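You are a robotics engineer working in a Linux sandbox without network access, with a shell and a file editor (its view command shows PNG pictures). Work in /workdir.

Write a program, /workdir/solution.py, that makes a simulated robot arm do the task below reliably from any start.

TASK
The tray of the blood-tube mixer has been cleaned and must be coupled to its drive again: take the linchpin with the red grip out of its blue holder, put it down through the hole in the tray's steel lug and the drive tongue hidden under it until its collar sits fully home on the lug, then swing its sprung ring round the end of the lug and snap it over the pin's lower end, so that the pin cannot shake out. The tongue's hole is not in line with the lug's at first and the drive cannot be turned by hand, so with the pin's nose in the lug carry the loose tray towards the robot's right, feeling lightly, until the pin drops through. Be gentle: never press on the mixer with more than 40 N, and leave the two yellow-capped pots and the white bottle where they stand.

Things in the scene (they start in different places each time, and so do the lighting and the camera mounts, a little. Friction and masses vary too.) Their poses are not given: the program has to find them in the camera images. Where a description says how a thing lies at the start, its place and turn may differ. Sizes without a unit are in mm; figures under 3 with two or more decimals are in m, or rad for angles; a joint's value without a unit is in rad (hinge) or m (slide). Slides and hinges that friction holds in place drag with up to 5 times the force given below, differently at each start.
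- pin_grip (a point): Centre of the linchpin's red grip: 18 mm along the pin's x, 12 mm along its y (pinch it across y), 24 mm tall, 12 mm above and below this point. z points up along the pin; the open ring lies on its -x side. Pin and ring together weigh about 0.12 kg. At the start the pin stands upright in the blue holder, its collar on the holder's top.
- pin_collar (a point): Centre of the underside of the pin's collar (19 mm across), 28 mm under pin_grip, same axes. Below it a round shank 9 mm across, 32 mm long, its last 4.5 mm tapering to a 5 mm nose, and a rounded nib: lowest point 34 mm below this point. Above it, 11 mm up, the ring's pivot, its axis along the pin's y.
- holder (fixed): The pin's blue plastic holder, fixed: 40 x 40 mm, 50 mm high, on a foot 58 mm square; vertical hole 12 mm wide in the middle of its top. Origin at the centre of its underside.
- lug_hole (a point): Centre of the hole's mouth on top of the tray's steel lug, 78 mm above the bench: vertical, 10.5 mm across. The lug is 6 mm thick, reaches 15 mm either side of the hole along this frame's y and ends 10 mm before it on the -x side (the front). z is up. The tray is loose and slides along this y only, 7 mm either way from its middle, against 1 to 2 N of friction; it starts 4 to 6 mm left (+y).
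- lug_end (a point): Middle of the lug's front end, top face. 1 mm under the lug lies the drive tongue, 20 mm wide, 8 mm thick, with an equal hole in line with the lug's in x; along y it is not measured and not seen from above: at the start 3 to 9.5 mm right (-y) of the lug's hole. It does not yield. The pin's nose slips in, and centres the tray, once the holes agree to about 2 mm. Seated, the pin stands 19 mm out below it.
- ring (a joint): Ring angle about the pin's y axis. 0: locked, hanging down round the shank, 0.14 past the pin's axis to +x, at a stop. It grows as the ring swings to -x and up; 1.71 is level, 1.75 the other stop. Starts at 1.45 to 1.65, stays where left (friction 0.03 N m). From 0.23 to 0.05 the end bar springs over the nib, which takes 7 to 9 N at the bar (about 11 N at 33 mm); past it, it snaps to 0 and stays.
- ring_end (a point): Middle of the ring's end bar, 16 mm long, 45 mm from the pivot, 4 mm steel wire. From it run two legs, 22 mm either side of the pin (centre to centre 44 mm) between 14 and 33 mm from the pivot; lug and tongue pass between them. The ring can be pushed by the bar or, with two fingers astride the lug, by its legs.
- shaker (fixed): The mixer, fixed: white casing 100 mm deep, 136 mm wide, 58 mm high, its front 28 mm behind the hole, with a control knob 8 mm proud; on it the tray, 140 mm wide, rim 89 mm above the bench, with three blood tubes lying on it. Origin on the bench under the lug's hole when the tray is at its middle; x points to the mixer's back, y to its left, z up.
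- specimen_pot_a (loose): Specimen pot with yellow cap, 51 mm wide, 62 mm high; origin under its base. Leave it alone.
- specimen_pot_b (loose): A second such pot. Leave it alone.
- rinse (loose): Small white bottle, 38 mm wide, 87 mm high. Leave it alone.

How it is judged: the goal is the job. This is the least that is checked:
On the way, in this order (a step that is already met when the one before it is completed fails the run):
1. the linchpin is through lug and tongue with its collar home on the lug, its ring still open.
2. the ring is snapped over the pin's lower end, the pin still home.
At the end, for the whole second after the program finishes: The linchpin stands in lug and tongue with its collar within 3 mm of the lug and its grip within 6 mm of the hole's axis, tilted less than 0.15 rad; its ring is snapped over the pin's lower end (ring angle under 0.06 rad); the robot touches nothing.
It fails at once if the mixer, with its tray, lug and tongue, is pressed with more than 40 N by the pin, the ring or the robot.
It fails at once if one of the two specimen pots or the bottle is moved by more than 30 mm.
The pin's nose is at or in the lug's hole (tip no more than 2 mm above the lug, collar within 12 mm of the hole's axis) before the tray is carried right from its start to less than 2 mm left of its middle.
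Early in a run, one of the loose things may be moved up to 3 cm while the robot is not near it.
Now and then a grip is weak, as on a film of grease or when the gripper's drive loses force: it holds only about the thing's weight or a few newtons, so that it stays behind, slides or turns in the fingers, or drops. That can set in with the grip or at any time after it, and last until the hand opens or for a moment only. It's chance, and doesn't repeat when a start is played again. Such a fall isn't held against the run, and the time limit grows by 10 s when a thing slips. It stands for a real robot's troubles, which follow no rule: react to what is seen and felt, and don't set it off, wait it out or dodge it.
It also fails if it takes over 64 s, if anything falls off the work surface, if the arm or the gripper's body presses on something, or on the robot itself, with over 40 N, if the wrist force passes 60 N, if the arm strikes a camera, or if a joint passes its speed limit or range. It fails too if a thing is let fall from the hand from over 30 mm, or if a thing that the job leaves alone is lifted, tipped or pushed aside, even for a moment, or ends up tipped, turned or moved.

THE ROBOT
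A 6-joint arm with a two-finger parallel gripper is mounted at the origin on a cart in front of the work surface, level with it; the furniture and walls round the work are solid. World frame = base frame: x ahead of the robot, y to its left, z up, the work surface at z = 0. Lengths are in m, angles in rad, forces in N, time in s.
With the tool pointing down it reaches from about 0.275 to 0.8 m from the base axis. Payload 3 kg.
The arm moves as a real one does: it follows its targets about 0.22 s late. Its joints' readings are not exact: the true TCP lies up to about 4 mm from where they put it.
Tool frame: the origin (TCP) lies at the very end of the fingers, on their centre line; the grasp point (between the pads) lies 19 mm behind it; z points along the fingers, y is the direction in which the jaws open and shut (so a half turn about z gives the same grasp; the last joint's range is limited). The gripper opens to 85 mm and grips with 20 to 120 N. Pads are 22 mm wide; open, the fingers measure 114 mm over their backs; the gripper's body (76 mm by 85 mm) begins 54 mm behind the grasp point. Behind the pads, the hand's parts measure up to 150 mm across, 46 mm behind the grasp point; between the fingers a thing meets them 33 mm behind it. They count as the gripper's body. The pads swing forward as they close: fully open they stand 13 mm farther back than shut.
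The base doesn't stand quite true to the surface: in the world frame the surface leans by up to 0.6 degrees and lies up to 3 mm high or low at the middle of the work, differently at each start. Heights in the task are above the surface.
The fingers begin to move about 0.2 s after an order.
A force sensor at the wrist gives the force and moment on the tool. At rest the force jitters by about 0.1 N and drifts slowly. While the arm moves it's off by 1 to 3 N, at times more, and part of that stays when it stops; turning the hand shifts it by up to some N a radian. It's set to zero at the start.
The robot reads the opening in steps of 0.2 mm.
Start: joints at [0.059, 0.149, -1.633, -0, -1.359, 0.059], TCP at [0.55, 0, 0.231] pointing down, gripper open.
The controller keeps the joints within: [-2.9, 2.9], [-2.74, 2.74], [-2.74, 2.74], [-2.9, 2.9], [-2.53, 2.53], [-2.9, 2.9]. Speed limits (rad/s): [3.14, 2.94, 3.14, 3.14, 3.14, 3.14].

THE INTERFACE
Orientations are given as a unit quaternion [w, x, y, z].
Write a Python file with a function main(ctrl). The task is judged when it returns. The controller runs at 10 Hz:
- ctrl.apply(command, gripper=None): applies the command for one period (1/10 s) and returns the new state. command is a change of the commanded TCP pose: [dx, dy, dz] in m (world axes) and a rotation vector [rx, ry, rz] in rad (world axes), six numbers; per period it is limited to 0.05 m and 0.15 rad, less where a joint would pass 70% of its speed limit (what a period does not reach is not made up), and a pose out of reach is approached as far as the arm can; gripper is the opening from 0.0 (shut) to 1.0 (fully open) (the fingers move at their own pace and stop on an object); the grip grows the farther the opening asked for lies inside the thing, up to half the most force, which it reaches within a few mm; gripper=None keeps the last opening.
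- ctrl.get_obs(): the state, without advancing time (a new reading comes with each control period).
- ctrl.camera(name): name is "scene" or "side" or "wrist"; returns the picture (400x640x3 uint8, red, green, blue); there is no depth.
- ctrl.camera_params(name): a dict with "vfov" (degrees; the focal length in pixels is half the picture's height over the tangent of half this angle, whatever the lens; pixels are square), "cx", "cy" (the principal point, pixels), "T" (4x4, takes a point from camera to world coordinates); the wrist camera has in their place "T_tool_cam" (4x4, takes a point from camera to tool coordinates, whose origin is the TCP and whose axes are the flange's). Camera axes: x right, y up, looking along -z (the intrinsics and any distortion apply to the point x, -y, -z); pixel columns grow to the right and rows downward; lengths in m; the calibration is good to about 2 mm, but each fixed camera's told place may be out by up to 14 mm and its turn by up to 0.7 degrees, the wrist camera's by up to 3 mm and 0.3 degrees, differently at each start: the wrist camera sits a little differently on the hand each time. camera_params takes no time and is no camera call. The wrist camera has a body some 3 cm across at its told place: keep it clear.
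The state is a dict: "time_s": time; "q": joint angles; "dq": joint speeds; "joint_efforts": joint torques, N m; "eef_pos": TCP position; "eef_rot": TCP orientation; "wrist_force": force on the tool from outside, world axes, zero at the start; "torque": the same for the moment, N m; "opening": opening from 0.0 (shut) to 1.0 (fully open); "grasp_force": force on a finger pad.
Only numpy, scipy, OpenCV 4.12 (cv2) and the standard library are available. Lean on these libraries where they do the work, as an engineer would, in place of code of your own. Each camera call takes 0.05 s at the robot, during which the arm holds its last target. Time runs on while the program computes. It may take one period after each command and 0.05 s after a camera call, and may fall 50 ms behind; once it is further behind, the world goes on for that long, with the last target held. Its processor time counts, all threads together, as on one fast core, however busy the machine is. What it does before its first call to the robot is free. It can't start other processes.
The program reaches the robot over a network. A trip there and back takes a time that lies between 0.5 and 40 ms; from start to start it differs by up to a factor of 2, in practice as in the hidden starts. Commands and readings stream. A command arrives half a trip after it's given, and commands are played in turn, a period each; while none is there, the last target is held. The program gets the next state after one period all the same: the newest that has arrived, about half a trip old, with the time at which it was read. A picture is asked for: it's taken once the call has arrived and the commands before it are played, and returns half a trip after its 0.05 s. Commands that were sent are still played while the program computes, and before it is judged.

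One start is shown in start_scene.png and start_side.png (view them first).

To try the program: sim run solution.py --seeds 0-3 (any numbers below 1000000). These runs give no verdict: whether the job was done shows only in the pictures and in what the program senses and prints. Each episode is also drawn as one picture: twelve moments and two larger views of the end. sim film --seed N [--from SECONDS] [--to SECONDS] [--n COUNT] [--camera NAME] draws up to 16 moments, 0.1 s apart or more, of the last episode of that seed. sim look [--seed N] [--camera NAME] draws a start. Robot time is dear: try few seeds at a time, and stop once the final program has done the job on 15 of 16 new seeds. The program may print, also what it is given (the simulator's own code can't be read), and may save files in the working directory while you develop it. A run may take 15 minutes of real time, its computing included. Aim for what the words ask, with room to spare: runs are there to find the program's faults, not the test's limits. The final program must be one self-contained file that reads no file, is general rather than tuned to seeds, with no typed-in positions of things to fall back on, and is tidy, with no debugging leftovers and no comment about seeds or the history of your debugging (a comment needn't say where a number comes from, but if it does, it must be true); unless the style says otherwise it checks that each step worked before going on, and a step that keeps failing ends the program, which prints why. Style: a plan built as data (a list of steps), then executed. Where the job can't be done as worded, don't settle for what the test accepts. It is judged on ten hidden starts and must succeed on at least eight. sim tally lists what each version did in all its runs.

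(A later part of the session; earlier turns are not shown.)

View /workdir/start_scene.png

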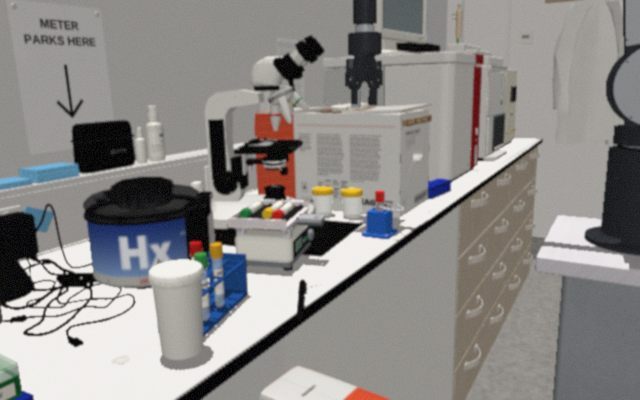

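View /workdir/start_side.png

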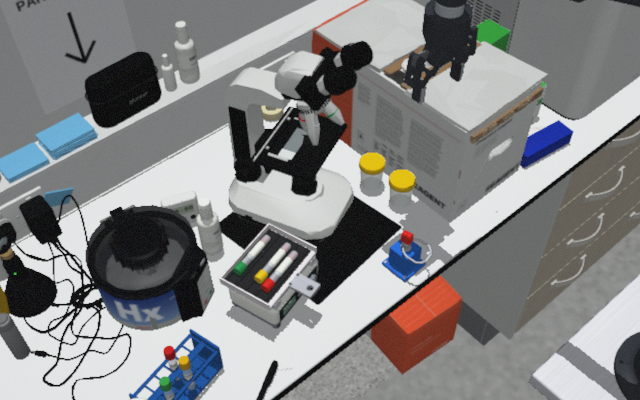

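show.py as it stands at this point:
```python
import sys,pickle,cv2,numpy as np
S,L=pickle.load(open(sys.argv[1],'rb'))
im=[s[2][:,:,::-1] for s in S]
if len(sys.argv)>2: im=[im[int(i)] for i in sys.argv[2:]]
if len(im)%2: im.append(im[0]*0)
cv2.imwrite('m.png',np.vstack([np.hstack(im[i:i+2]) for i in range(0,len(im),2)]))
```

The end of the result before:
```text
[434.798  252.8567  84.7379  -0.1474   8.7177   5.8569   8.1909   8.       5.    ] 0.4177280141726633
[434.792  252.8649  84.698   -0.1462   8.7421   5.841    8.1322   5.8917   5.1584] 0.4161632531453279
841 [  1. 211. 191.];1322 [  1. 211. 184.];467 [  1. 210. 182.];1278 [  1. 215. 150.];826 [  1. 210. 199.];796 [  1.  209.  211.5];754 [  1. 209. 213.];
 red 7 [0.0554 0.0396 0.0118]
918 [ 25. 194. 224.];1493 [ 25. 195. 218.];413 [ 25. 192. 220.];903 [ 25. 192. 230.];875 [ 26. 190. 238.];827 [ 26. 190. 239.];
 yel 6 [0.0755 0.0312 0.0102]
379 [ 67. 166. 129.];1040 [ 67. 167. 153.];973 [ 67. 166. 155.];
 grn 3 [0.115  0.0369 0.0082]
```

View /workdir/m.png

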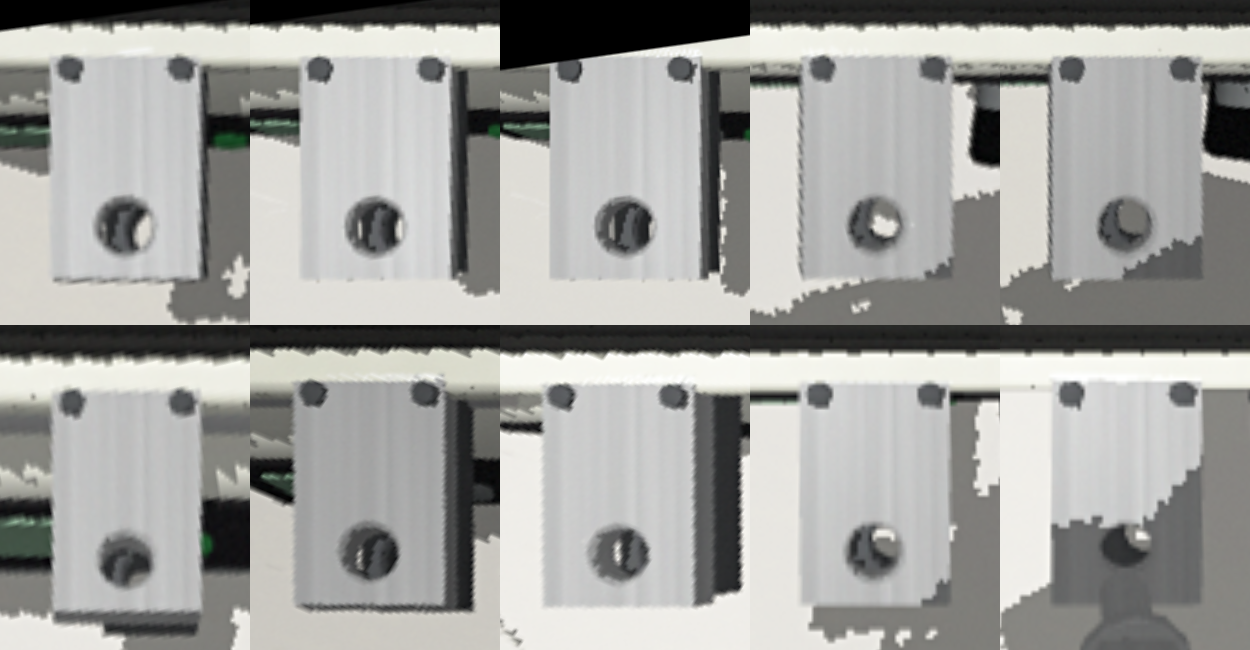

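```bash
cd /workdir; cat > solution.py <<'E'
"""Couple the mixer's tray to its drive with the linchpin and snap the pin's ring shut.

The wrist camera finds pin and lug; the wrist force guides the pin into its holes and the
fingers against the ring. PLAN, at the end of the file, lists the steps.
Lengths are in m, angles in rad, forces in N.
"""
import itertools
from collections import Counter, namedtuple

import cv2
import numpy as np
from scipy.ndimage import map_coordinates
from scipy.optimize import least_squares, minimize
from scipy.spatial.transform import Rotation

cv2.setNumThreads(1)

MM = 1e-3
PERIOD = 0.1
UP = np.array([0.0, 0.0, 1.0])
STROKE = 85 * MM

# The pin, along its own z from the centre of its grip.
GRIP_TOP = 12 * MM
COLLAR = -28 * MM
SHANK_END = -55.5 * MM
TIP = -62 * MM
SHANK_RADIUS = 4.5 * MM
GRIP_WIDTH = 12 * MM
GRIP_CORNERS = MM * np.array(list(itertools.product((-8.7, 8.7), (-5.85, 5.85), (-6.0, 10.4))))
PIVOT_HEIGHT = 11 * MM
LOCKED_SWING = -0.14

# Holder and mixer; the tubes' caps are given in the frame of the lug's hole.
HOLDER_HEIGHT = 50 * MM
LUG_HEIGHT = 78 * MM
SEATED_DEPTH = COLLAR - TIP
CAPS = {"red": (55.4 * MM, 39.6 * MM), "yellow": (75.5 * MM, 31.2 * MM), "green": (115 * MM, 36.9 * MM)}
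CAP_HEIGHT = LUG_HEIGHT + 10 * MM
HUES = {"red": (0, 7), "yellow": (25, 8), "green": (68, 18), "blue": (109, 12)}

# The hand.
GRASP_DEPTH = 7 * MM
GRASP_GAP = 36 * MM
ASTRIDE_GAP = 37 * MM
PAD_HALF_WIDTH = 11 * MM
PUSH_TILT = 0.5
PUSH_RADIUS = 27 * MM
WIRE_RADIUS = 2 * MM


class Failure(Exception):
    """A step did not work. `resume` names the step to go on from, if not the plan's choice."""

    def __init__(self, reason, resume=None):
        super().__init__(reason)
        self.resume = resume


class Frame(namedtuple("Frame", "origin rot")):
    """A pose that carries points between its own coordinates and its parent's."""

    @classmethod
    def upright(cls, origin, yaw):
        return cls(np.array(origin, float), Rotation.from_euler("z", yaw))

    @property
    def yaw(self):
        x_axis = self.rot.apply([1, 0, 0])
        return np.arctan2(x_axis[1], x_axis[0])

    def out(self, points):
        return self.origin + self.rot.apply(points)

    def into(self, points):
        return self.rot.apply(points - self.origin, inverse=True)


def hand_rot(yaw, tilt=0.0):
    """Fingers down, camera towards `yaw`; a positive tilt points the fingers that way too."""
    return Rotation.from_euler("ZYX", [yaw, -tilt, np.pi])


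# ---------------------------------------------------------------- seeing

class View:
    """A wrist picture with the pose it was taken from."""

    def __init__(self, image, params, tool):
        self.image, self.tool = image, tool
        mount = np.asarray(params["T_tool_cam"])
        self.eye = tool.out(mount[:3, 3])
        self.axes = tool.rot.as_matrix() @ mount[:3, :3] @ np.diag([1, -1, -1])
        self.focal = image.shape[0] / 2 / np.tan(np.radians(params["vfov"]) / 2)
        self.centre = np.array([params["cx"], params["cy"]])
        self.hsv = cv2.cvtColor(image, cv2.COLOR_RGB2HSV)

    def project(self, points):
        local = (points - self.eye) @ self.axes
        return self.centre + self.focal * local[..., :2] / local[..., 2:]

    def at_height(self, pixel, z):
        ray = self.axes @ np.append((pixel - self.centre) / self.focal, 1.0)
        return self.eye + ray * (z - self.eye[2]) / ray[2]

    def scale(self, point):
        """Pixels per metre at a point."""
        return self.focal / ((point - self.eye) @ self.axes[:, 2])

    def mask(self, colour):
        hue, spread = HUES[colour]
        off_hue = np.abs((self.hsv[..., 0].astype(np.int16) - hue + 90) % 180 - 90)
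        return (off_hue <= spread) & (self.hsv[..., 1] > 100) & (self.hsv[..., 2] > 25)

    def blobs(self, colour, min_area=50):
        """The pixels (column, row) of each patch of a colour."""
        _, labels, stats, _ = cv2.connectedComponentsWithStats(self.mask(colour).astype(np.uint8))
        return [np.argwhere(labels[y:y + h, x:x + w] == i)[:, ::-1] + (x, y)
                for i, (x, y, w, h, area) in enumerate(stats) if i and area >= min_area]

    def red_near(self, point, reach):
        """The red patch nearest to where a point appears, or None if none is within reach."""
        pixel = self.project(point)
        distance = lambda blob: np.linalg.norm(blob.mean(0) - pixel)
        blob = min(self.blobs("red"), key=distance, default=None)
        return blob if blob is not None and distance(blob) < reach * self.scale(point) else None


def circle(x, y, z, radius, count, arc=np.pi):
    """Points on a level circle and their outward normals."""
    angle = np.linspace(-arc, arc, count, endpoint=arc < np.pi)
    normals = np.column_stack([np.cos(angle), np.sin(angle), np.zeros(count)])
    return np.array([x, y, z]) + radius * normals, normals


def line(start, end, normal, count):
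    return np.linspace(start, end, count), np.tile(normal, (count, 1))


class Outline:
    """Edges of a thing, to be laid over pictures. Discs are darker inside; lines go either way."""

    def __init__(self, discs, lines=()):
        self.points, self.normals = (np.vstack(part) for part in zip(*discs, *lines))
        self.either_way = np.arange(len(self.points)) >= sum(len(points) for points, _ in discs)

    def match(self, poses, view, shade):
        """How well the edges fit, at most 1, for each pose (x, y, z, yaw)."""
        turns = Rotation.from_euler("z", poses[:, 3]).as_matrix().transpose(0, 2, 1)
        points = self.points @ turns + poses[:, None, :3]
        step = self.normals @ turns * (0.9 / view.scale(poses[0, :3]))
        pixels = view.project(np.stack([points + step, points - step]))
        outside, inside = map_coordinates(shade, [pixels[..., 1], pixels[..., 0]], order=1, mode="nearest")
        contrast = np.where(self.either_way, np.abs(outside - inside), outside - inside)
        return (contrast / (0.2 + np.abs(contrast))).mean(1)

    def fit(self, views, shades, guess, spans, steps):
        """Search a grid round the guess, then polish; a span of 0 keeps that coordinate."""
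        guess, spans, steps = (np.array(a, float) for a in (guess, spans, steps))

        def match(poses):
            return np.mean([self.match(poses, *pair) for pair in zip(views, shades)], axis=0)

        counts = np.round(spans / steps).astype(int)
        grid = guess + steps * np.array(list(itertools.product(*(range(-n, n + 1) for n in counts))))
        best = grid[np.argmax(match(grid))]
        free = np.diag(steps)[counts > 0]
        simplex = np.vstack([np.zeros(len(free)), 0.5 * np.eye(len(free))])
        result = minimize(lambda x: -match((best + x @ free)[None])[0], simplex[0], method="Nelder-Mead",
                          options={"initial_simplex": simplex, "xatol": 0.03, "fatol": 1e-3})
        return best + result.x @ free, -result.fun


LUG_OUTLINE = Outline(
    discs=[circle(0, 0, 0, 5.5 * MM, 28)]
    + [circle(31.2 * MM, y, 0.6 * MM, 2.4 * MM, 12) for y in (-11 * MM, 11 * MM)],
    lines=[line((-8 * MM, y, 0), (24 * MM, y, 0), (0, 1, 0), 8) for y in (-15 * MM, 15 * MM)]
    + [line((-10.3 * MM, -12 * MM, 0), (-10.3 * MM, 12 * MM, 0), (1, 0, 0), 8)])
NOSE_OUTLINE = Outline(discs=[circle(0, 0, 0, SHANK_RADIUS, 21, arc=1.7)])
BEARINGS = circle(0, 0, 0, 1, 24)[1][:, :2]


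def spot_lug(view):
    """Rough frame of the lug's hole, from the three coloured caps on the tray."""
    model = np.array([complex(*xy) for xy in CAPS.values()])
    spots = [[complex(*view.at_height(blob.mean(0), CAP_HEIGHT)[:2]) for blob in view.blobs(colour)]
             for colour in CAPS]
    fits = []
    for seen in map(np.array, itertools.product(*spots)):
        yaw = np.angle(np.vdot(model - model.mean(), seen - seen.mean()))
        holes = seen - model * np.exp(1j * yaw)
        fits.append((holes.std(), holes.mean(), yaw))
    misfit, hole, yaw = min(fits, key=lambda fit: fit[0], default=(np.inf, 0, 0))
    if misfit > 4 * MM:
        raise Failure("the mixer's tray is not in view")
    return Frame.upright([hole.real, hole.imag, LUG_HEIGHT], yaw)


def fit_lug(views, guess):
    """Frame of the lug's hole from its edges; its height needs two views."""
    shades = [cv2.GaussianBlur(np.log(view.image[..., 1].astype(np.float32) + 20), (0, 0), 0.7) for view in views]
    spans = (9 * MM, 9 * MM, 0, 0.1) if len(views) == 1 else (4 * MM, 4 * MM, 10 * MM, 0.05)
    pose, quality = LUG_OUTLINE.fit(views, shades, [*guess.origin, guess.yaw], spans,
                                    (1 * MM, 1 * MM, 2.5 * MM, 0.05))
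    print("lug", pose, quality)  #DBG
    if quality < 0.25:
        raise Failure("the lug's edges cannot be made out")
    return Frame.upright(pose[:3], pose[3])


def spot_pin(view):
    """Rough frame of the grip: the red patch with most blue round it and no tube caps beside it."""
    height = HOLDER_HEIGHT - COLLAR
    blue = np.argwhere(view.mask("blue"))[:, ::-1]
    caps = [blob.mean(0) for blob in view.blobs("green")]

    def blue_around(blob):
        pixel = blob.mean(0)
        scale = view.scale(view.at_height(pixel, height))
        if any(np.linalg.norm(cap - pixel) < 75 * MM * scale for cap in caps):
            return 0
        return np.sum(np.linalg.norm(blue - pixel, axis=1) < 35 * MM * scale)

    blob = max(view.blobs("red"), key=blue_around, default=None)
    if blob is None or blue_around(blob) < 100:
        raise Failure("no pin is seen in the holder")
    return Frame.upright(view.at_height(blob.mean(0), height), 0.0)


def extent(pixels):
    """How far a patch reaches in each of BEARINGS, which describes its convex outline."""
    return (pixels @ BEARINGS.T).max(0)


def fit_pin(views, guess):
    """Frame of the grip of an upright pin, from its red outline; the ring is on the robot's side."""
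    blobs = [view.red_near(guess.origin, 18 * MM) for view in views]
    if any(blob is None for blob in blobs):
        raise Failure("the pin's grip is not where it was expected")
    outlines = [extent(blob) + 0.3 for blob in blobs]

    def misfit(pose):
        corners = Frame.upright(pose[:3] * MM, pose[3]).out(GRIP_CORNERS)
        errors = [extent(view.project(corners)) - outline for view, outline in zip(views, outlines)]
        return np.concatenate(errors + [[(1.0 if len(views) == 1 else 0.05) * (pose[2] - guess.origin[2] / MM)]])

    fit = min((least_squares(misfit, [*guess.origin / MM, guess.yaw + turn], xtol=1e-5, ftol=1e-3)
               for turn in (0, -1, 1)), key=lambda result: result.cost)
    print("pin", fit.x, fit.fun.std())  #DBG
    if fit.fun.std() > 1.5:
        raise Failure("the red patch does not look like an upright pin's grip")
    away = np.arctan2(fit.x[1], fit.x[0])
    return Frame.upright(fit.x[:3] * MM, away + (fit.x[3] - away + np.pi / 2) % np.pi - np.pi / 2)


def fit_nose(view, guess):
    """Centre of the shank's lower end, which must have the blue holder behind it."""
    red, _, blue = cv2.split(view.image.astype(np.float32))
    shade = cv2.GaussianBlur((blue - red) / (blue + red + 10), (0, 0), 0.8)
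    pose, quality = NOSE_OUTLINE.fit([view], [shade], [*guess, view.tool.yaw], (12 * MM, 12 * MM, 0, 0), (MM, MM, 1, 1))
    print("nose", (pose[:3] - guess) / MM, quality)  #DBG
    if quality < 0.35:
        raise Failure("the pin's nose cannot be made out")
    return pose[:3]


# ---------------------------------------------------------------- moving

class Arm:
    """Keeps the commanded pose and offers moves in absolute terms."""

    def __init__(self, ctrl):
        self.ctrl = ctrl
        self.state = ctrl.get_obs()
        self.target = self.tool
        self.speed = 0.0
        self.zero = np.zeros(3)

    @property
    def tool(self):
        return Frame(np.array(self.state["eef_pos"]), Rotation.from_quat(self.state["eef_rot"], scalar_first=True))

    @property
    def force(self):
        return np.array(self.state["wrist_force"]) - self.zero

    @property
    def gap(self):
        return self.state["opening"] * STROKE

    def step(self, pos=None, rot=None, gap=None):
        target = Frame(self.target.origin if pos is None else np.array(pos, float),
                       self.target.rot if rot is None else rot)
        command = np.r_[target.origin - self.target.origin, (target.rot * self.target.rot.inv()).as_rotvec()]
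        before = self.tool.origin
        self.state = self.ctrl.apply(command, None if gap is None else gap / STROKE)
        self.target = target
        self.speed = np.linalg.norm(self.tool.origin - before) / PERIOD

    def nudge(self, shift):
        self.step(self.target.origin + shift)

    def wait(self, periods, gap=None):
        for _ in range(periods):
            self.step(gap=gap)

    def tare(self):
        readings = []
        for _ in range(2):
            self.step()
            readings.append(self.state["wrist_force"])
        self.zero = np.mean(readings, axis=0)

    def guard(self, limit):
        if np.linalg.norm(self.force) > limit:
            self.step(self.tool.origin + 2 * MM * self.force / np.linalg.norm(self.force))
            self.wait(3)
            raise Failure("the hand met something on its way")

    def move(self, pos, rot=None, speed=0.25, gap=None, limit=20.0):
        """Command a straight, smooth move; the arm is still on its way when this returns."""
        start, pos = self.target, np.array(pos, float)
        turn = np.zeros(3) if rot is None else (rot * start.rot.inv()).as_rotvec()
        duration = max(np.linalg.norm(pos - start.origin) / speed, np.linalg.norm(turn) / 0.7, 0.2)
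        for phase in np.linspace(0, np.pi, int(np.ceil(1.3 * duration / PERIOD)) + 1)[1:]:
            share = (1 - np.cos(phase)) / 2
            self.step(start.origin + share * (pos - start.origin), Rotation.from_rotvec(share * turn) * start.rot, gap)
            self.guard(limit)

    def reach(self, pos, rot=None, **options):
        """Move and come to rest, making up for what the controller may have cut off."""
        rot = self.target.rot if rot is None else rot
        for _ in range(3):
            self.move(pos, rot, **options)
            self.wait(3)
            for _ in range(8):
                if self.speed < 8 * MM:
                    break
                self.step()
            if np.linalg.norm(self.tool.origin - pos) < 4 * MM and (self.tool.rot * rot.inv()).magnitude() < 0.02:
                return
            self.target = self.tool
        raise Failure("the arm does not reach its target")

    def look(self):
        image = self.ctrl.camera("wrist")
        self.state = self.ctrl.get_obs()
        return View(image, self.ctrl.camera_params("wrist"), self.tool)


def give_way(force, deadband=1.0):
    """The shift, for one period, by which the hand yields to a force."""
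    return np.clip(0.035 * (force - np.clip(force, -deadband, deadband)), -0.6, 0.6) * MM


# ---------------------------------------------------------------- the steps

class Job:
    """What is known of the scene, and one method for each step."""

    def __init__(self, ctrl):
        self.arm = Arm(ctrl)
        self.lug = None         # frame of the lug's hole
        self.pin = None         # frame of the grip where the pin last stood
        self.held_grip = None   # centre of the held pin's grip, in the tool frame
        self.held_tip = None    # its lowest point, in the tool frame
        self.held_pitch = 0.0
        self.held_outline = None
        self.carried = 0.0

    def clear_the_box(self):
        """Rise off the box, then pass in front of it and of the microscope."""
        start = self.arm.tool.origin
        self.arm.move(start + 35 * MM * UP, gap=GRASP_GAP)
        self.arm.move([0.38, 0.03, start[2] + 40 * MM], speed=0.35)

    def survey(self):
        self.arm.reach([0.37, 0.29, 0.21], hand_rot(0.3, 0.3), speed=0.35)
        view = self.arm.look()
        self.lug = fit_lug([view], spot_lug(view))
        self.pin = fit_pin([view], spot_pin(view))

    def two_views(self, frame, offsets):
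        views = []
        for offset in offsets:
            self.arm.reach(frame.out(np.array(offset) * MM), hand_rot(frame.yaw), gap=GRASP_GAP)
            views.append(self.arm.look())
        return views

    def measure_lug(self):
        self.lug = fit_lug(self.two_views(self.lug, [(-10, 0, 55), (-85, 0, 45)]), self.lug)

    def measure_pin(self):
        self.pin = fit_pin(self.two_views(self.pin, [(-75, 0, 45), (0, 0, 35)]), self.pin)

    def grasp(self):
        arm = self.arm
        rot = hand_rot(self.pin.yaw)
        arm.tare()
        arm.move(self.pin.out(20 * MM * UP), rot, speed=0.1)
        arm.reach(self.pin.out(-GRASP_DEPTH * UP), rot, speed=0.06, limit=10.0)
        self.held_grip = arm.tool.into(self.pin.origin)
        arm.tare()
        arm.wait(3, gap=GRIP_WIDTH + 5 * MM)
        for period in range(15):
            arm.step(arm.target.origin + give_way(arm.force), gap=0.0)
            if period > 3 and np.linalg.norm(arm.force[:2]) < 4:
                break
        if abs(arm.gap - GRIP_WIDTH) > 2 * MM:
            raise Failure("the fingers have not closed on the grip")

    def lift(self):
        arm = self.arm
        before = arm.look()
        arm.reach(arm.target.origin + (SEATED_DEPTH + 8 * MM) * UP, speed=0.08, limit=30.0)
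        view = arm.look()
        blobs = [v.red_near(v.tool.out(self.held_grip), 10 * MM) for v in (before, view)]
        if blobs[0] is None or blobs[1] is None:
            raise Failure("the pin has stayed behind")
        self.held_outline = extent(blobs[1])
        grip = view.tool.out(self.held_grip)
        print("moved", (extent(blobs[1]) - extent(blobs[0]))[::6], (self.held_outline - extent(view.project(Frame.upright(grip, view.tool.yaw).out(GRIP_CORNERS))))[::6])  #DBG
        nose = fit_nose(view, grip + SHANK_END * UP)
        self.held_tip = view.tool.into(nose + (TIP - SHANK_END) * UP)

    def tip(self):
        """The held pin's lowest point in the frame of the lug's hole."""
        return self.lug.into(self.arm.tool.out(self.held_tip))

    def carry(self):
        arm = self.arm
        rot = hand_rot(self.lug.yaw)
        over = self.lug.out(12 * MM * UP) - rot.apply(self.held_tip)
        arm.move([*arm.target.origin[:2], over[2]])
        arm.reach(over, rot)
        arm.look()

    def feel(self, shift):
        """One period of a shift in the lug's frame; returns the force in that frame."""
        self.arm.nudge(self.lug.rot.apply(shift))
        force = self.lug.rot.apply(self.arm.force, inverse=True)
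        print("  ", round(self.arm.state["time_s"], 1), (self.tip() / MM).round(1), force.round(1))  #DBG
        return force

    def press(self, force, speed, load=3.5):
        """The shift that sinks the pin at `speed`, bears lightly on what it meets and yields sideways."""
        shift = give_way(force)
        shift[2] = -speed * PERIOD if force[2] < 1.5 else 0.06 * MM * np.clip(force[2] - load, -load, 15)
        return shift

    def enter_lug(self):
        self.arm.tare()
        force, resting = np.zeros(3), 0
        for _ in range(60):
            tip = self.tip()
            shift = self.press(force, 15 * MM if tip[2] > 6 * MM else 7 * MM)
            if tip[2] > 1 * MM:
                shift[:2] = -0.2 * tip[:2]
            force = self.feel(shift)
            resting = resting + 1 if force[2] > 1.5 else 0
            if resting >= 4 or tip[2] < -12 * MM:
                break
        if self.tip()[2] > -3 * MM:
            raise Failure("the nose has missed the lug's hole")

    def carry_tray(self):
        force = self.feel(np.zeros(3))
        for _ in range(100):
            if self.tip()[2] < -16 * MM:
                return
            if self.tip()[1] < -14 * MM:
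                break
            shift = self.press(force, 7 * MM)
            shift[1] = give_way(force[1], 4.0) - (0.4 * MM if force[2] > 1.5 else 0.0)
            force = self.feel(shift)
        raise Failure("the pin does not drop into the tongue")

    def seat(self):
        force, resting = self.feel(np.zeros(3)), 0
        for _ in range(60):
            shift = give_way(force, 2.0)
            far = self.tip()[2] > 7 * MM - SEATED_DEPTH
            shift[2] = -(2.0 if far else 0.6) * MM if force[2] < 5 else 0.06 * MM * (force[2] - 8)
            force = self.feel(shift)
            resting = resting + 1 if force[2] > 5 else 0
            if resting >= 3 and not far:
                break
        if abs(self.tip()[2] + SEATED_DEPTH) > 3.5 * MM:
            raise Failure("the collar is not home")
        self.arm.look()

    def release(self):
        arm = self.arm
        grip = arm.tool.out(self.held_grip * [1, 0, 1])
        self.pin = Frame.upright(grip, self.lug.yaw)
        arm.step(arm.target.origin + 1 * MM * UP, gap=ASTRIDE_GAP)
        arm.wait(5)

    def ring_pose(self, swing):
        """TCP position that puts the pads' leading edge on the legs when they hang at `swing` from plumb."""
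        leg = np.array([-np.sin(swing), 0, -np.cos(swing)])
        behind = np.array([-np.cos(swing), 0, np.sin(swing)])
        edge = np.array([np.cos(PUSH_TILT), 0, np.sin(PUSH_TILT)])
        pivot = (COLLAR + PIVOT_HEIGHT) * UP
        return self.pin.out(pivot + PUSH_RADIUS * leg + WIRE_RADIUS * behind - PAD_HALF_WIDTH * edge)

    def swing_ring(self):
        arm = self.arm
        rot = hand_rot(self.lug.yaw, PUSH_TILT)
        above = self.ring_pose(np.pi / 2) + 20 * MM * UP
        arm.move(arm.target.origin + 10 * MM * UP)
        arm.reach(above, rot)
        arm.look()
        arm.tare()
        arm.move(self.ring_pose(np.pi / 2), speed=0.04, limit=12.0)
        for swing in np.linspace(np.pi / 2, 0.35, 14):
            arm.step(self.ring_pose(swing))
            arm.guard(15.0)
            print("  ", round(swing, 2), self.lug.rot.apply(arm.force, inverse=True).round(1))  #DBG

    def snap_ring(self):
        arm = self.arm
        locked = self.ring_pose(LOCKED_SWING)
        forward = self.lug.rot.apply([1, 0, 0])
        for _ in range(50):
            arm.nudge(0.6 * MM * forward)
            print("  ", (self.lug.rot.apply(arm.tool.origin - locked, inverse=True) / MM).round(1), self.lug.rot.apply(arm.force, inverse=True).round(1))  #DBG
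            if -arm.force @ forward > 20:
                break
        for _ in range(22):
            arm.nudge(-0.6 * MM * forward)
            print(" <", (self.lug.rot.apply(arm.tool.origin - locked, inverse=True) / MM).round(1), self.lug.rot.apply(arm.force, inverse=True).round(1))  #DBG

    def withdraw(self):
        arm = self.arm
        arm.move(arm.target.origin + self.lug.rot.apply([-25 * MM, 0, 5 * MM]), speed=0.08)
        arm.reach(arm.target.origin + self.lug.rot.apply([-20 * MM, 0, 50 * MM]))
        arm.look()


Step = namedtuple("Step", "name action on_failure")

PLAN = [
    Step("clear the box", Job.clear_the_box, None),
    Step("survey", Job.survey, None),
    Step("measure lug", Job.measure_lug, None),
    Step("measure pin", Job.measure_pin, None),
    Step("grasp", Job.grasp, None),
    Step("lift", Job.lift, None),
    Step("carry", Job.carry, None),
    Step("enter lug", Job.enter_lug, None),
    Step("carry tray", Job.carry_tray, None),
    Step("seat", Job.seat, None),
    Step("release", Job.release, None),
    Step("swing ring", Job.swing_ring, None),
    Step("snap ring", Job.snap_ring, None),
    Step("withdraw", Job.withdraw, None),
]


def main(ctrl):
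    job = Job(ctrl)
    for step in PLAN:
        print(f"{job.arm.state['time_s']:5.1f} s  {step.name}")
        try:
            step.action(job)
        except Failure as failure:
            print("failed:", failure)
            return
E
cat > mk.sh <<'E'
#!/bin/bash
# dev build: solution + recorder
cat solution.py rec.py ${1:-} > dev.py
E
chmod +x mk.sh; cat > rec.py <<'E'


import pickle as _pk, time as _t, os as _os
np.set_printoptions(precision=4,suppress=True,linewidth=160)
_main=main
class _Rec:
    def __init__(s,c): s.c=c; s.shots=[]; s.log=[]
    def get_obs(s): return s.c.get_obs()
    def camera_params(s,n): return s.c.camera_params(n)
    def apply(s,cmd,g=None):
        o=s.c.apply(cmd,g); s.log.append((cmd,g,o)); return o
    def camera(s,n):
        im=s.c.camera(n); s.shots.append((s.c.camera_params(n),s.c.get_obs(),im)); return im
def main(c):
    r=_Rec(c)
    try: _main(r)
    finally:
        n='d/r%d_%d.pkl'%(_t.time()%1e6,np.random.default_rng().integers(100)); _pk.dump((r.shots,r.log),open(n,'wb')); print('saved',n)
E
python3 - <<'E'
import pickle,time,numpy as np
import solution as s
from scipy.spatial.transform import Rotation as R
def V(x): return s.View(x[2],x[0],s.Frame(x[1]['eef_pos'],R.from_quat(x[1]['eef_rot'],scalar_first=True)))
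S=pickle.load(open('d/e1.pkl','rb'))[0]; S2=pickle.load(open('d/e2.pkl','rb'))[0]
t=time.time(); v=V(S[5]); l=s.spot_lug(v); print(l.origin,l.yaw); l=s.fit_lug([v],l); print(time.time()-t)
l=s.fit_lug([V(S[1]),V(S[4])],l);print(time.time()-t)
l=s.fit_lug([V(S[0]),V(S[3])],l);print(time.time()-t)
v=V(S[0]); p=s.fit_pin([v],s.spot_pin(v)); p=s.fit_pin([V(S2[0]),V(S2[1])],p);print(time.time()-t)
v=V(S2[4]); s.fit_nose(v,v.tool.origin+[0,0,-.045]);print(time.time()-t)
E
```

```text
[0.46476737 0.36972112 0.078     ] 0.2563693953883411
lug [0.46254233 0.36801849 0.078      0.25641049] 0.661283016204834
0.04819941520690918
lug [0.46205843 0.36791538 0.08326147 0.25337448] 0.6028056144714355
0.12085628509521484
lug [0.4621906  0.36820745 0.08298958 0.25552585] 0.5961235761642456
0.19280457496643066
pin [ 4.34841998e+02  2.52063904e+02  7.81832149e+01 -1.57458605e-01] 0.23883349965839354
pin [ 4.34291828e+02  2.53066926e+02  8.14620946e+01 -1.53839037e-01] 0.2632307474324123
0.2140042781829834
nose [-2.16334534  0.56206512  0.        ] 0.6639369130134583
0.22085952758789062
```

```bash
cd /workdir; ./mk.sh; sim run dev.py --seeds 0
```

```text
seed 0: ran (3.98 s)
  peaks (forces smoothed over 0.04 s; joint_speed as a share of its limit): {'wrist_N': 1.37, 'joint_speed': 0.32}
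  printed:
      0.0 s  clear the box
      1.0 s  survey
    failed: the mixer's tray is not in view
    saved d/r219808_44.pkl
seed 0 drawn, picture: /workdir/pics/film_4_0.png
1 run
```

```bash
cd /workdir; python3 show.py d/r219808_44.pkl
```

View /workdir/m.png

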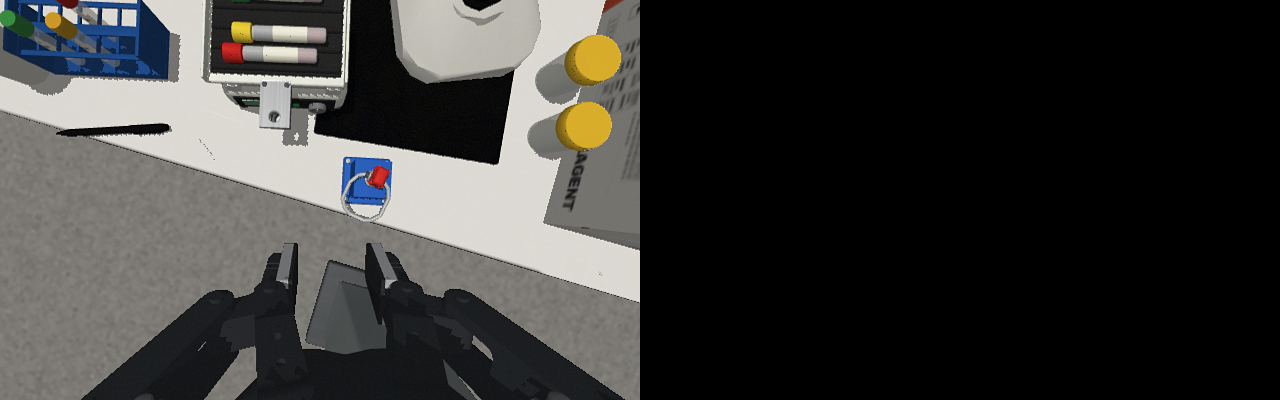

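```bash
cd /workdir; sed -i 's/self.arm.reach(\[0.37, 0.29, 0.21\], hand_rot(0.3, 0.3), speed=0.35)/self.arm.reach([0.37, 0.30, 0.21], hand_rot(0.2, 0.5), speed=0.35)/' solution.py; ./mk.sh; sim run dev.py --seeds 0
```

```text
seed 0: ran (36.33 s, 0.13 s of it while the program computed)
  peaks (forces smoothed over 0.04 s; joint_speed as a share of its limit): {'wrist_N': 26.59, 'joint_speed': 0.36}
  printed:
      0.0 s  clear the box
      1.0 s  survey
    lug [0.4621 0.3696 0.078  0.2468] 0.6965389251708984
    pin [433.8559 252.7581  78.1416  -0.1469] 0.20733815077133735
      2.9 s  measure lug
    lug [0.4619 0.3679 0.0821 0.2595] 0.5797375440597534
      5.8 s  measure pin
    pin [434.3166 252.7995  81.2502  -0.1071] 0.3197638929405905
      8.4 s  grasp
     10.9 s  lift
    moved [0. 0. 0. 0.] [-2.2542  0.6845  1.9807  1.5368]
    nose [-0.6404 -0.7231  0.    ] 0.6629535555839539
     12.4 s  carry
     14.1 s  enter lug
       14.4 [ 0.3 -0.2 12.6] [-0.  0. -0.]
       14.5 [ 0.2 -0.2 12.4] [ 0.2 -0.2  0.1]
       14.6 [ 0.1 -0.2 11.9] [ 0.  -0.3  0.1]
       14.7 [-0.1 -0.3 11.2] [ 0.1 -0.2 -0.1]
       14.8 [ 0.7  0.2 10.5] [0.3 0.  0.3]
       14.9 [2.1 1.  9.7] [-0.1 -0.3 -0.5]
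       15.0 [1.8 0.9 7.8] [-0.   0.   0.3]
       15.1 [0.8 0.4 5.2] [0.  0.1 0.2]
       15.2 [0.1 0.1 3.1] [-0.2  0.3 -0.1]
       15.3 [-0.4 -0.2  1.6] [ 0.2 -0.2 -0.1]
       15.4 [-0.7 -0.3  0.5] [ 0.2 -0.3 -0.2]
       15.5 [-0.8 -0.3 -0.3] [ 0.1 -0.1 -0.2]
       15.6 [-0.8 -0.3 -1.1] [ 0.3 -0.4 -0.1]
       15.7 [-0.8 -0.4 -1.9] [ 0.7 -0.2 -0.3]
       15.8 [-0.8 -0.4 -2.7] [ 0.5 -0.2 -0. ]
       15.9 [-0.8 -0.4 -3.4] [ 0.3  0.2 -0.2]
       16.0 [-0.8 -0.4 -4.1] [ 0.3  0.2 -0.2]
       16.1 [-0.9 -0.4 -4.8] [ 0.4 -0.2 -0.1]
       16.2 [-0.8 -0.4 -5.5] [ 0.1 -0.1 -0.1]
       16.3 [-0.8 -0.4 -6.2] [ 0.2 -0.3  0.1]
       16.4 [-0.8 -0.4 -6.9] [-0.  -0.4  0.1]
       16.5 [-0.9 -0.4 -7.6] [ 0.  -0.1  0. ]
       16.6 [-0.8 -0.4 -8.3] [ 0.3  0.  -0.1]
       16.7 [-0.9 -0.4 -9. ] [0.2 0.2 0.1]
       16.8 [-0.8 -0.4 -9.6] [-0.1 -0.1  2.2]
       16.9 [-0.6 -0.3 -9.8] [-0.7 -0.7  6.2]
       17.0 [ -0.5  -0.3 -10. ] [-1.6 -1.3  9. ]
       17.1 [ -0.4  -0.2 -10. ] [-1.7 -1.5  9.6]
     17.1 s  carry tray
       17.2 [ -0.5  -0.2 -10. ] [-1.7 -1.4  9.7]
       17.3 [ -0.5  -0.2 -10. ] [-1.6 -1.3  9.6]
       17.4 [ -0.5  -0.2 -10. ] [-1.7 -1.3  9.6]
       17.5 [ -0.5  -0.2 -10. ] [-1.7 -1.5  9.7]
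       17.6 [ -0.4  -0.2 -10. ] [-1.7 -1.3  9.5]
       17.7 [ -0.5  -0.2 -10. ] [-1.7 -1.4  9.7]
       17.8 [ -0.5  -0.2 -10. ] [-1.8 -1.4  9.6]
       17.9 [ -0.6  -0.3 -10.1] [-0.9 -0.5 13.6]
       18.0 [ -0.7  -0.3 -10.2] [-0.8 -0.4 13.8]
       18.1 [ -0.7  -0.3 -10.2] [-0.6 -0.2 14.2]
       18.2 [ -0.7  -0.3 -10.2] [-0.5 -0.2 14.2]
       18.3 [ -0.7  -0.4 -10.2] [-0.6 -0.3 14.1]
       18.4 [ -0.7  -0.3 -10.2] [-0.7 -0.4 14.2]
       18.5 [ -0.7  -0.3 -10.2] [-0.5 -0.4 13.5]
       18.6 [-0.8 -0.3 -9.9] [-0.3  0.1  8.3]
       18.7 [-0.9 -0.4 -9.8] [0.7 0.5 4.2]
       18.8 [-1.9 -1.  -9.2] [ 3.   1.4 -1. ]
       18.9 [-1.9 -2.7 -7.3] [ 2.4  1.7 -1. ]
       19.0 [-1.9 -4.5 -5.6] [ 0.9  1.2 -0. ]
       19.1 [-1.5 -5.7 -5.1] [0.2 1.  0.1]
       19.2 [-1.4 -6.4 -5.3] [0.7 1.1 0.9]
       19.3 [-1.5 -6.9 -5.4] [0.7 1.3 0.8]
       19.4 [-1.7 -7.2 -5.7] [1.  1.2 0.6]
       19.5 [-1.9 -7.4 -6. ] [1.4 1.2 1. ]
       19.6 [-1.6 -7.3 -6.3] [0.9 0.5 0.5]
       19.7 [-1.3 -7.1 -6.7] [0.5 0.8 0.1]
       19.8 [-0.9 -6.9 -7. ] [0.3 0.1 0.2]
       19.9 [-0.6 -6.8 -7.3] [-0.  -0.3 -0.2]
       20.0 [-0.4 -6.6 -8. ] [ 0.2 -0.4  0.3]
       20.1 [-0.6 -6.8 -9.8] [ 0.5  0.2 -0.5]
       20.2 [ -0.7  -6.8 -11.2] [0.3 0.6 0.2]
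       20.3 [ -0.8  -6.8 -12.2] [0.3 0.8 0.2]
       20.4 [ -0.7  -6.8 -12.9] [0.1 1.1 1.2]
       20.5 [ -0.6  -6.7 -13.6] [0.1 2.2 1.9]
       20.6 [ -0.5  -6.6 -14.2] [0.  3.4 3.9]
       20.7 [ -0.5  -6.6 -14.6] [0.6 3.7 0.4]
       20.8 [ -0.7  -6.6 -15.4] [0.3 5.9 1.4]
       20.9 [ -0.7  -6.6 -15.7] [0.5 6.  1.6]
       21.0 [ -0.7  -6.6 -16.1] [0.6 6.  1.4]
     21.0 s  seat
       21.1 [ -0.7  -6.6 -16.6] [0.6 6.3 1.7]
       21.2 [ -0.7  -6.6 -16.8] [0.6 6.6 1.8]
       21.3 [ -0.7  -6.6 -17.3] [0.7 6.6 2. ]
       21.4 [ -0.6  -6.5 -18.5] [0.2 7.  2.1]
       21.5 [ -0.6  -6.5 -20.3] [0.1 7.1 1.7]
       21.6 [ -0.5  -6.5 -22.1] [0.4 7.9 1.5]
       21.7 [ -0.5  -6.5 -24.1] [0.1 8.1 1.5]
       21.8 [ -0.4  -6.4 -26. ] [0.2 8.6 2.3]
       21.9 [ -0.4  -6.4 -28.1] [-0.2  8.4  2.6]
       22.0 [ -0.3  -6.4 -30. ] [-0.9  9.1  2.3]
       22.1 [ -0.3  -6.3 -31.8] [-0.7  9.   2.6]
       22.2 [ -0.3  -6.3 -32.9] [-1.1  9.4  2.1]
       22.3 [ -0.2  -6.3 -33.8] [-1.3  9.4  2.5]
       22.4 [ -0.2  -6.2 -34.5] [-1.5  9.7  3.7]
       22.5 [ -0.1  -6.2 -34.6] [-3.3  9.5 12.3]
       22.6 [  0.   -6.1 -34.6] [-4.7  9.3 18.9]
       22.7 [  0.   -6.1 -34.7] [-5.5  9.3 21.8]
     22.8 s  release
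     23.4 s  swing ring
       1.57 [ 0.2 -0.2 -0.3]
       1.48 [-0.2 -0.  -0. ]
       1.38 [-0.  -0.2  0.3]
       1.29 [-0.4 -0.6  0.4]
       1.2 [-2.1 -0.5  2.3]
       1.1 [-3.2 -0.   3.1]
       1.01 [-4.2  0.5  2.9]
       0.91 [-5.7  3.   2.6]
       0.82 [-4.5  3.   2.8]
       0.73 [-3.9  2.4  3.6]
       0.63 [-2.7  2.5  3.9]
       0.54 [-2.9  2.5  3.5]
       0.44 [-4.8  3.8  1.6]
       0.35 [-5.2  4.   2.5]
     27.4 s  snap ring
       [-17.7  -0.7   2.6] [-5.3  4.8  2. ]
       [-16.   -0.6   1.5] [-5.9  5.7  1.7]
       [-14.9  -0.5   0.8] [-6.   5.9  1. ]
       [-14.   -0.3   0.7] [-6.3  6.9  0.7]
       [-13.2  -0.3   0.6] [-5.5  5.7  0.9]
       [-12.4  -0.4   0.8] [-4.4  5.5  1.6]
       [-11.7  -0.6   0.8] [-5.2  5.5  1.3]
       [-11.2  -0.7   0.7] [-5.7  5.8  0.4]
       [-10.6  -0.7   0.7] [-5.7  6.3  0.3]
       [-10.1  -0.8   0.6] [-6.   5.8  0.1]
       [-9.5 -0.9  0.6] [-6.   6.1 -0.3]
       [-8.9 -1.   0.6] [-5.7  5.9 -0.5]
       [-8.3 -1.   0.6] [-5.9  6.4 -0.6]
       [-7.7 -1.2  0.5] [-6.1  5.7 -0.9]
       [-7.  -1.1  0.5] [-6.1  5.2 -1.2]
       [-6.4 -1.1  0.5] [-6.3  5.6 -1.5]
       [-5.8 -1.3  0.5] [-6.2  5.  -1.5]
       [-5.2 -1.4  0.4] [-6.4  4.4 -2. ]
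       [-4.6 -1.5  0.4] [-6.3  5.1 -2. ]
       [-4.  -1.6  0.4] [-6.4  4.7 -2. ]
       [-3.3 -1.7  0.4] [-6.3  4.8 -2.5]
       [-2.7 -1.8  0.4] [-6.5  4.1 -2.8]
       [-2.2 -1.9  0.3] [-6.2  4.4 -2.3]
       [-1.7 -1.9  0.3] [-7.1  4.9 -2.6]
       [-1.4 -1.9  0. ] [-8.9  5.2 -2.2]
       [-1.1 -1.9 -0.2] [-11.    5.1  -2. ]
       [-0.7 -2.  -0.4] [-12.7   5.5  -1.8]
       [-0.5 -2.  -0.7] [-13.7   5.7  -2.5]
       [-0.1 -2.  -1. ] [-14.7   6.1  -2.8]
       [ 0.2 -2.  -1.2] [-15.1   5.9  -3.5]
       [ 0.6 -2.1 -1.4] [-14.9   6.4  -4.1]
       [ 1.2 -2.1 -1.5] [-12.9   6.6  -5.8]
       [ 3.2 -2.  -0.2] [-6.   0.7 -1.2]
       [ 4.  -2.2 -0.1] [-9.3  3.7 -0.7]
       [ 4.5 -2.2 -0.1] [-9.7  3.5 -1.2]
       [ 4.9 -2.2 -0.2] [-12.    3.2   0.1]
       [ 5.2 -2.2 -0.5] [-15.3   3.3   1.2]
       [ 5.5 -2.1 -0.7] [-17.8   3.5   2.1]
       [ 5.7 -2.1 -1. ] [-21.    3.3   3.3]
     < [ 6.  -2.2 -1.2] [-24.2   3.    4.3]
     < [ 6.1 -2.2 -1.4] [-24.9   2.9   5.2]
     < [ 6.1 -2.2 -1.4] [-24.9   2.9   5.2]
     < [ 6.1 -2.2 -1.4] [-24.8   2.9   5.3]
     < [ 6.1 -2.2 -1.4] [-24.9   2.9   5.2]
     < [ 6.1 -2.2 -1.4] [-24.9   3.    5.1]
     < [ 6.1 -2.2 -1.4] [-24.9   2.9   5.2]
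     < [ 6.1 -2.2 -1.4] [-25.6   3.3   5. ]
     < [ 6.1 -2.2 -1.4] [-26.    3.5   4.8]
     < [ 6.1 -2.2 -1.4] [-19.5   0.6   3. ]
     < [ 6.  -2.3 -1.5] [-15.8   2.2   6.1]
     < [ 5.9 -2.4 -1.3] [-6.   3.3 -3. ]
     < [ 5.7 -2.6 -1.2] [ 1.8  3.3 -7.4]
     < [ 5.1 -2.9 -0.4] [ 2.6  3.7 -9.3]
     < [ 4.6 -3.2  1. ] [-0.2  1.4 -4.2]
     < [ 4.1 -2.6  2.5] [-0.7 -1.7 -1.2]
     < [ 3.3 -1.8  3.1] [-0.1 -3.9 -1. ]
     < [ 2.1 -1.4  2.9] [ 0.6 -5.9 -1.6]
     < [ 1.3 -1.3  2.7] [ 0.9 -6.7 -1.4]
     < [ 0.7 -1.3  2.7] [ 1.1 -7.  -1.6]
     < [ 0.2 -1.3  2.7] [ 1.2 -7.2 -1.4]
     < [-0.4 -1.3  2.7] [ 1.3 -7.5 -1.8]
     33.5 s  withdraw
    saved d/r219872_51.pkl
seed 0 drawn, picture: /workdir/pics/film_5_0.png
1 run
```

View /workdir/pics/film_5_0.png

```bash
cd /workdir; python3 show.py d/r219872_51.pkl 5 6 7 8 9 10
```

View /workdir/m.png

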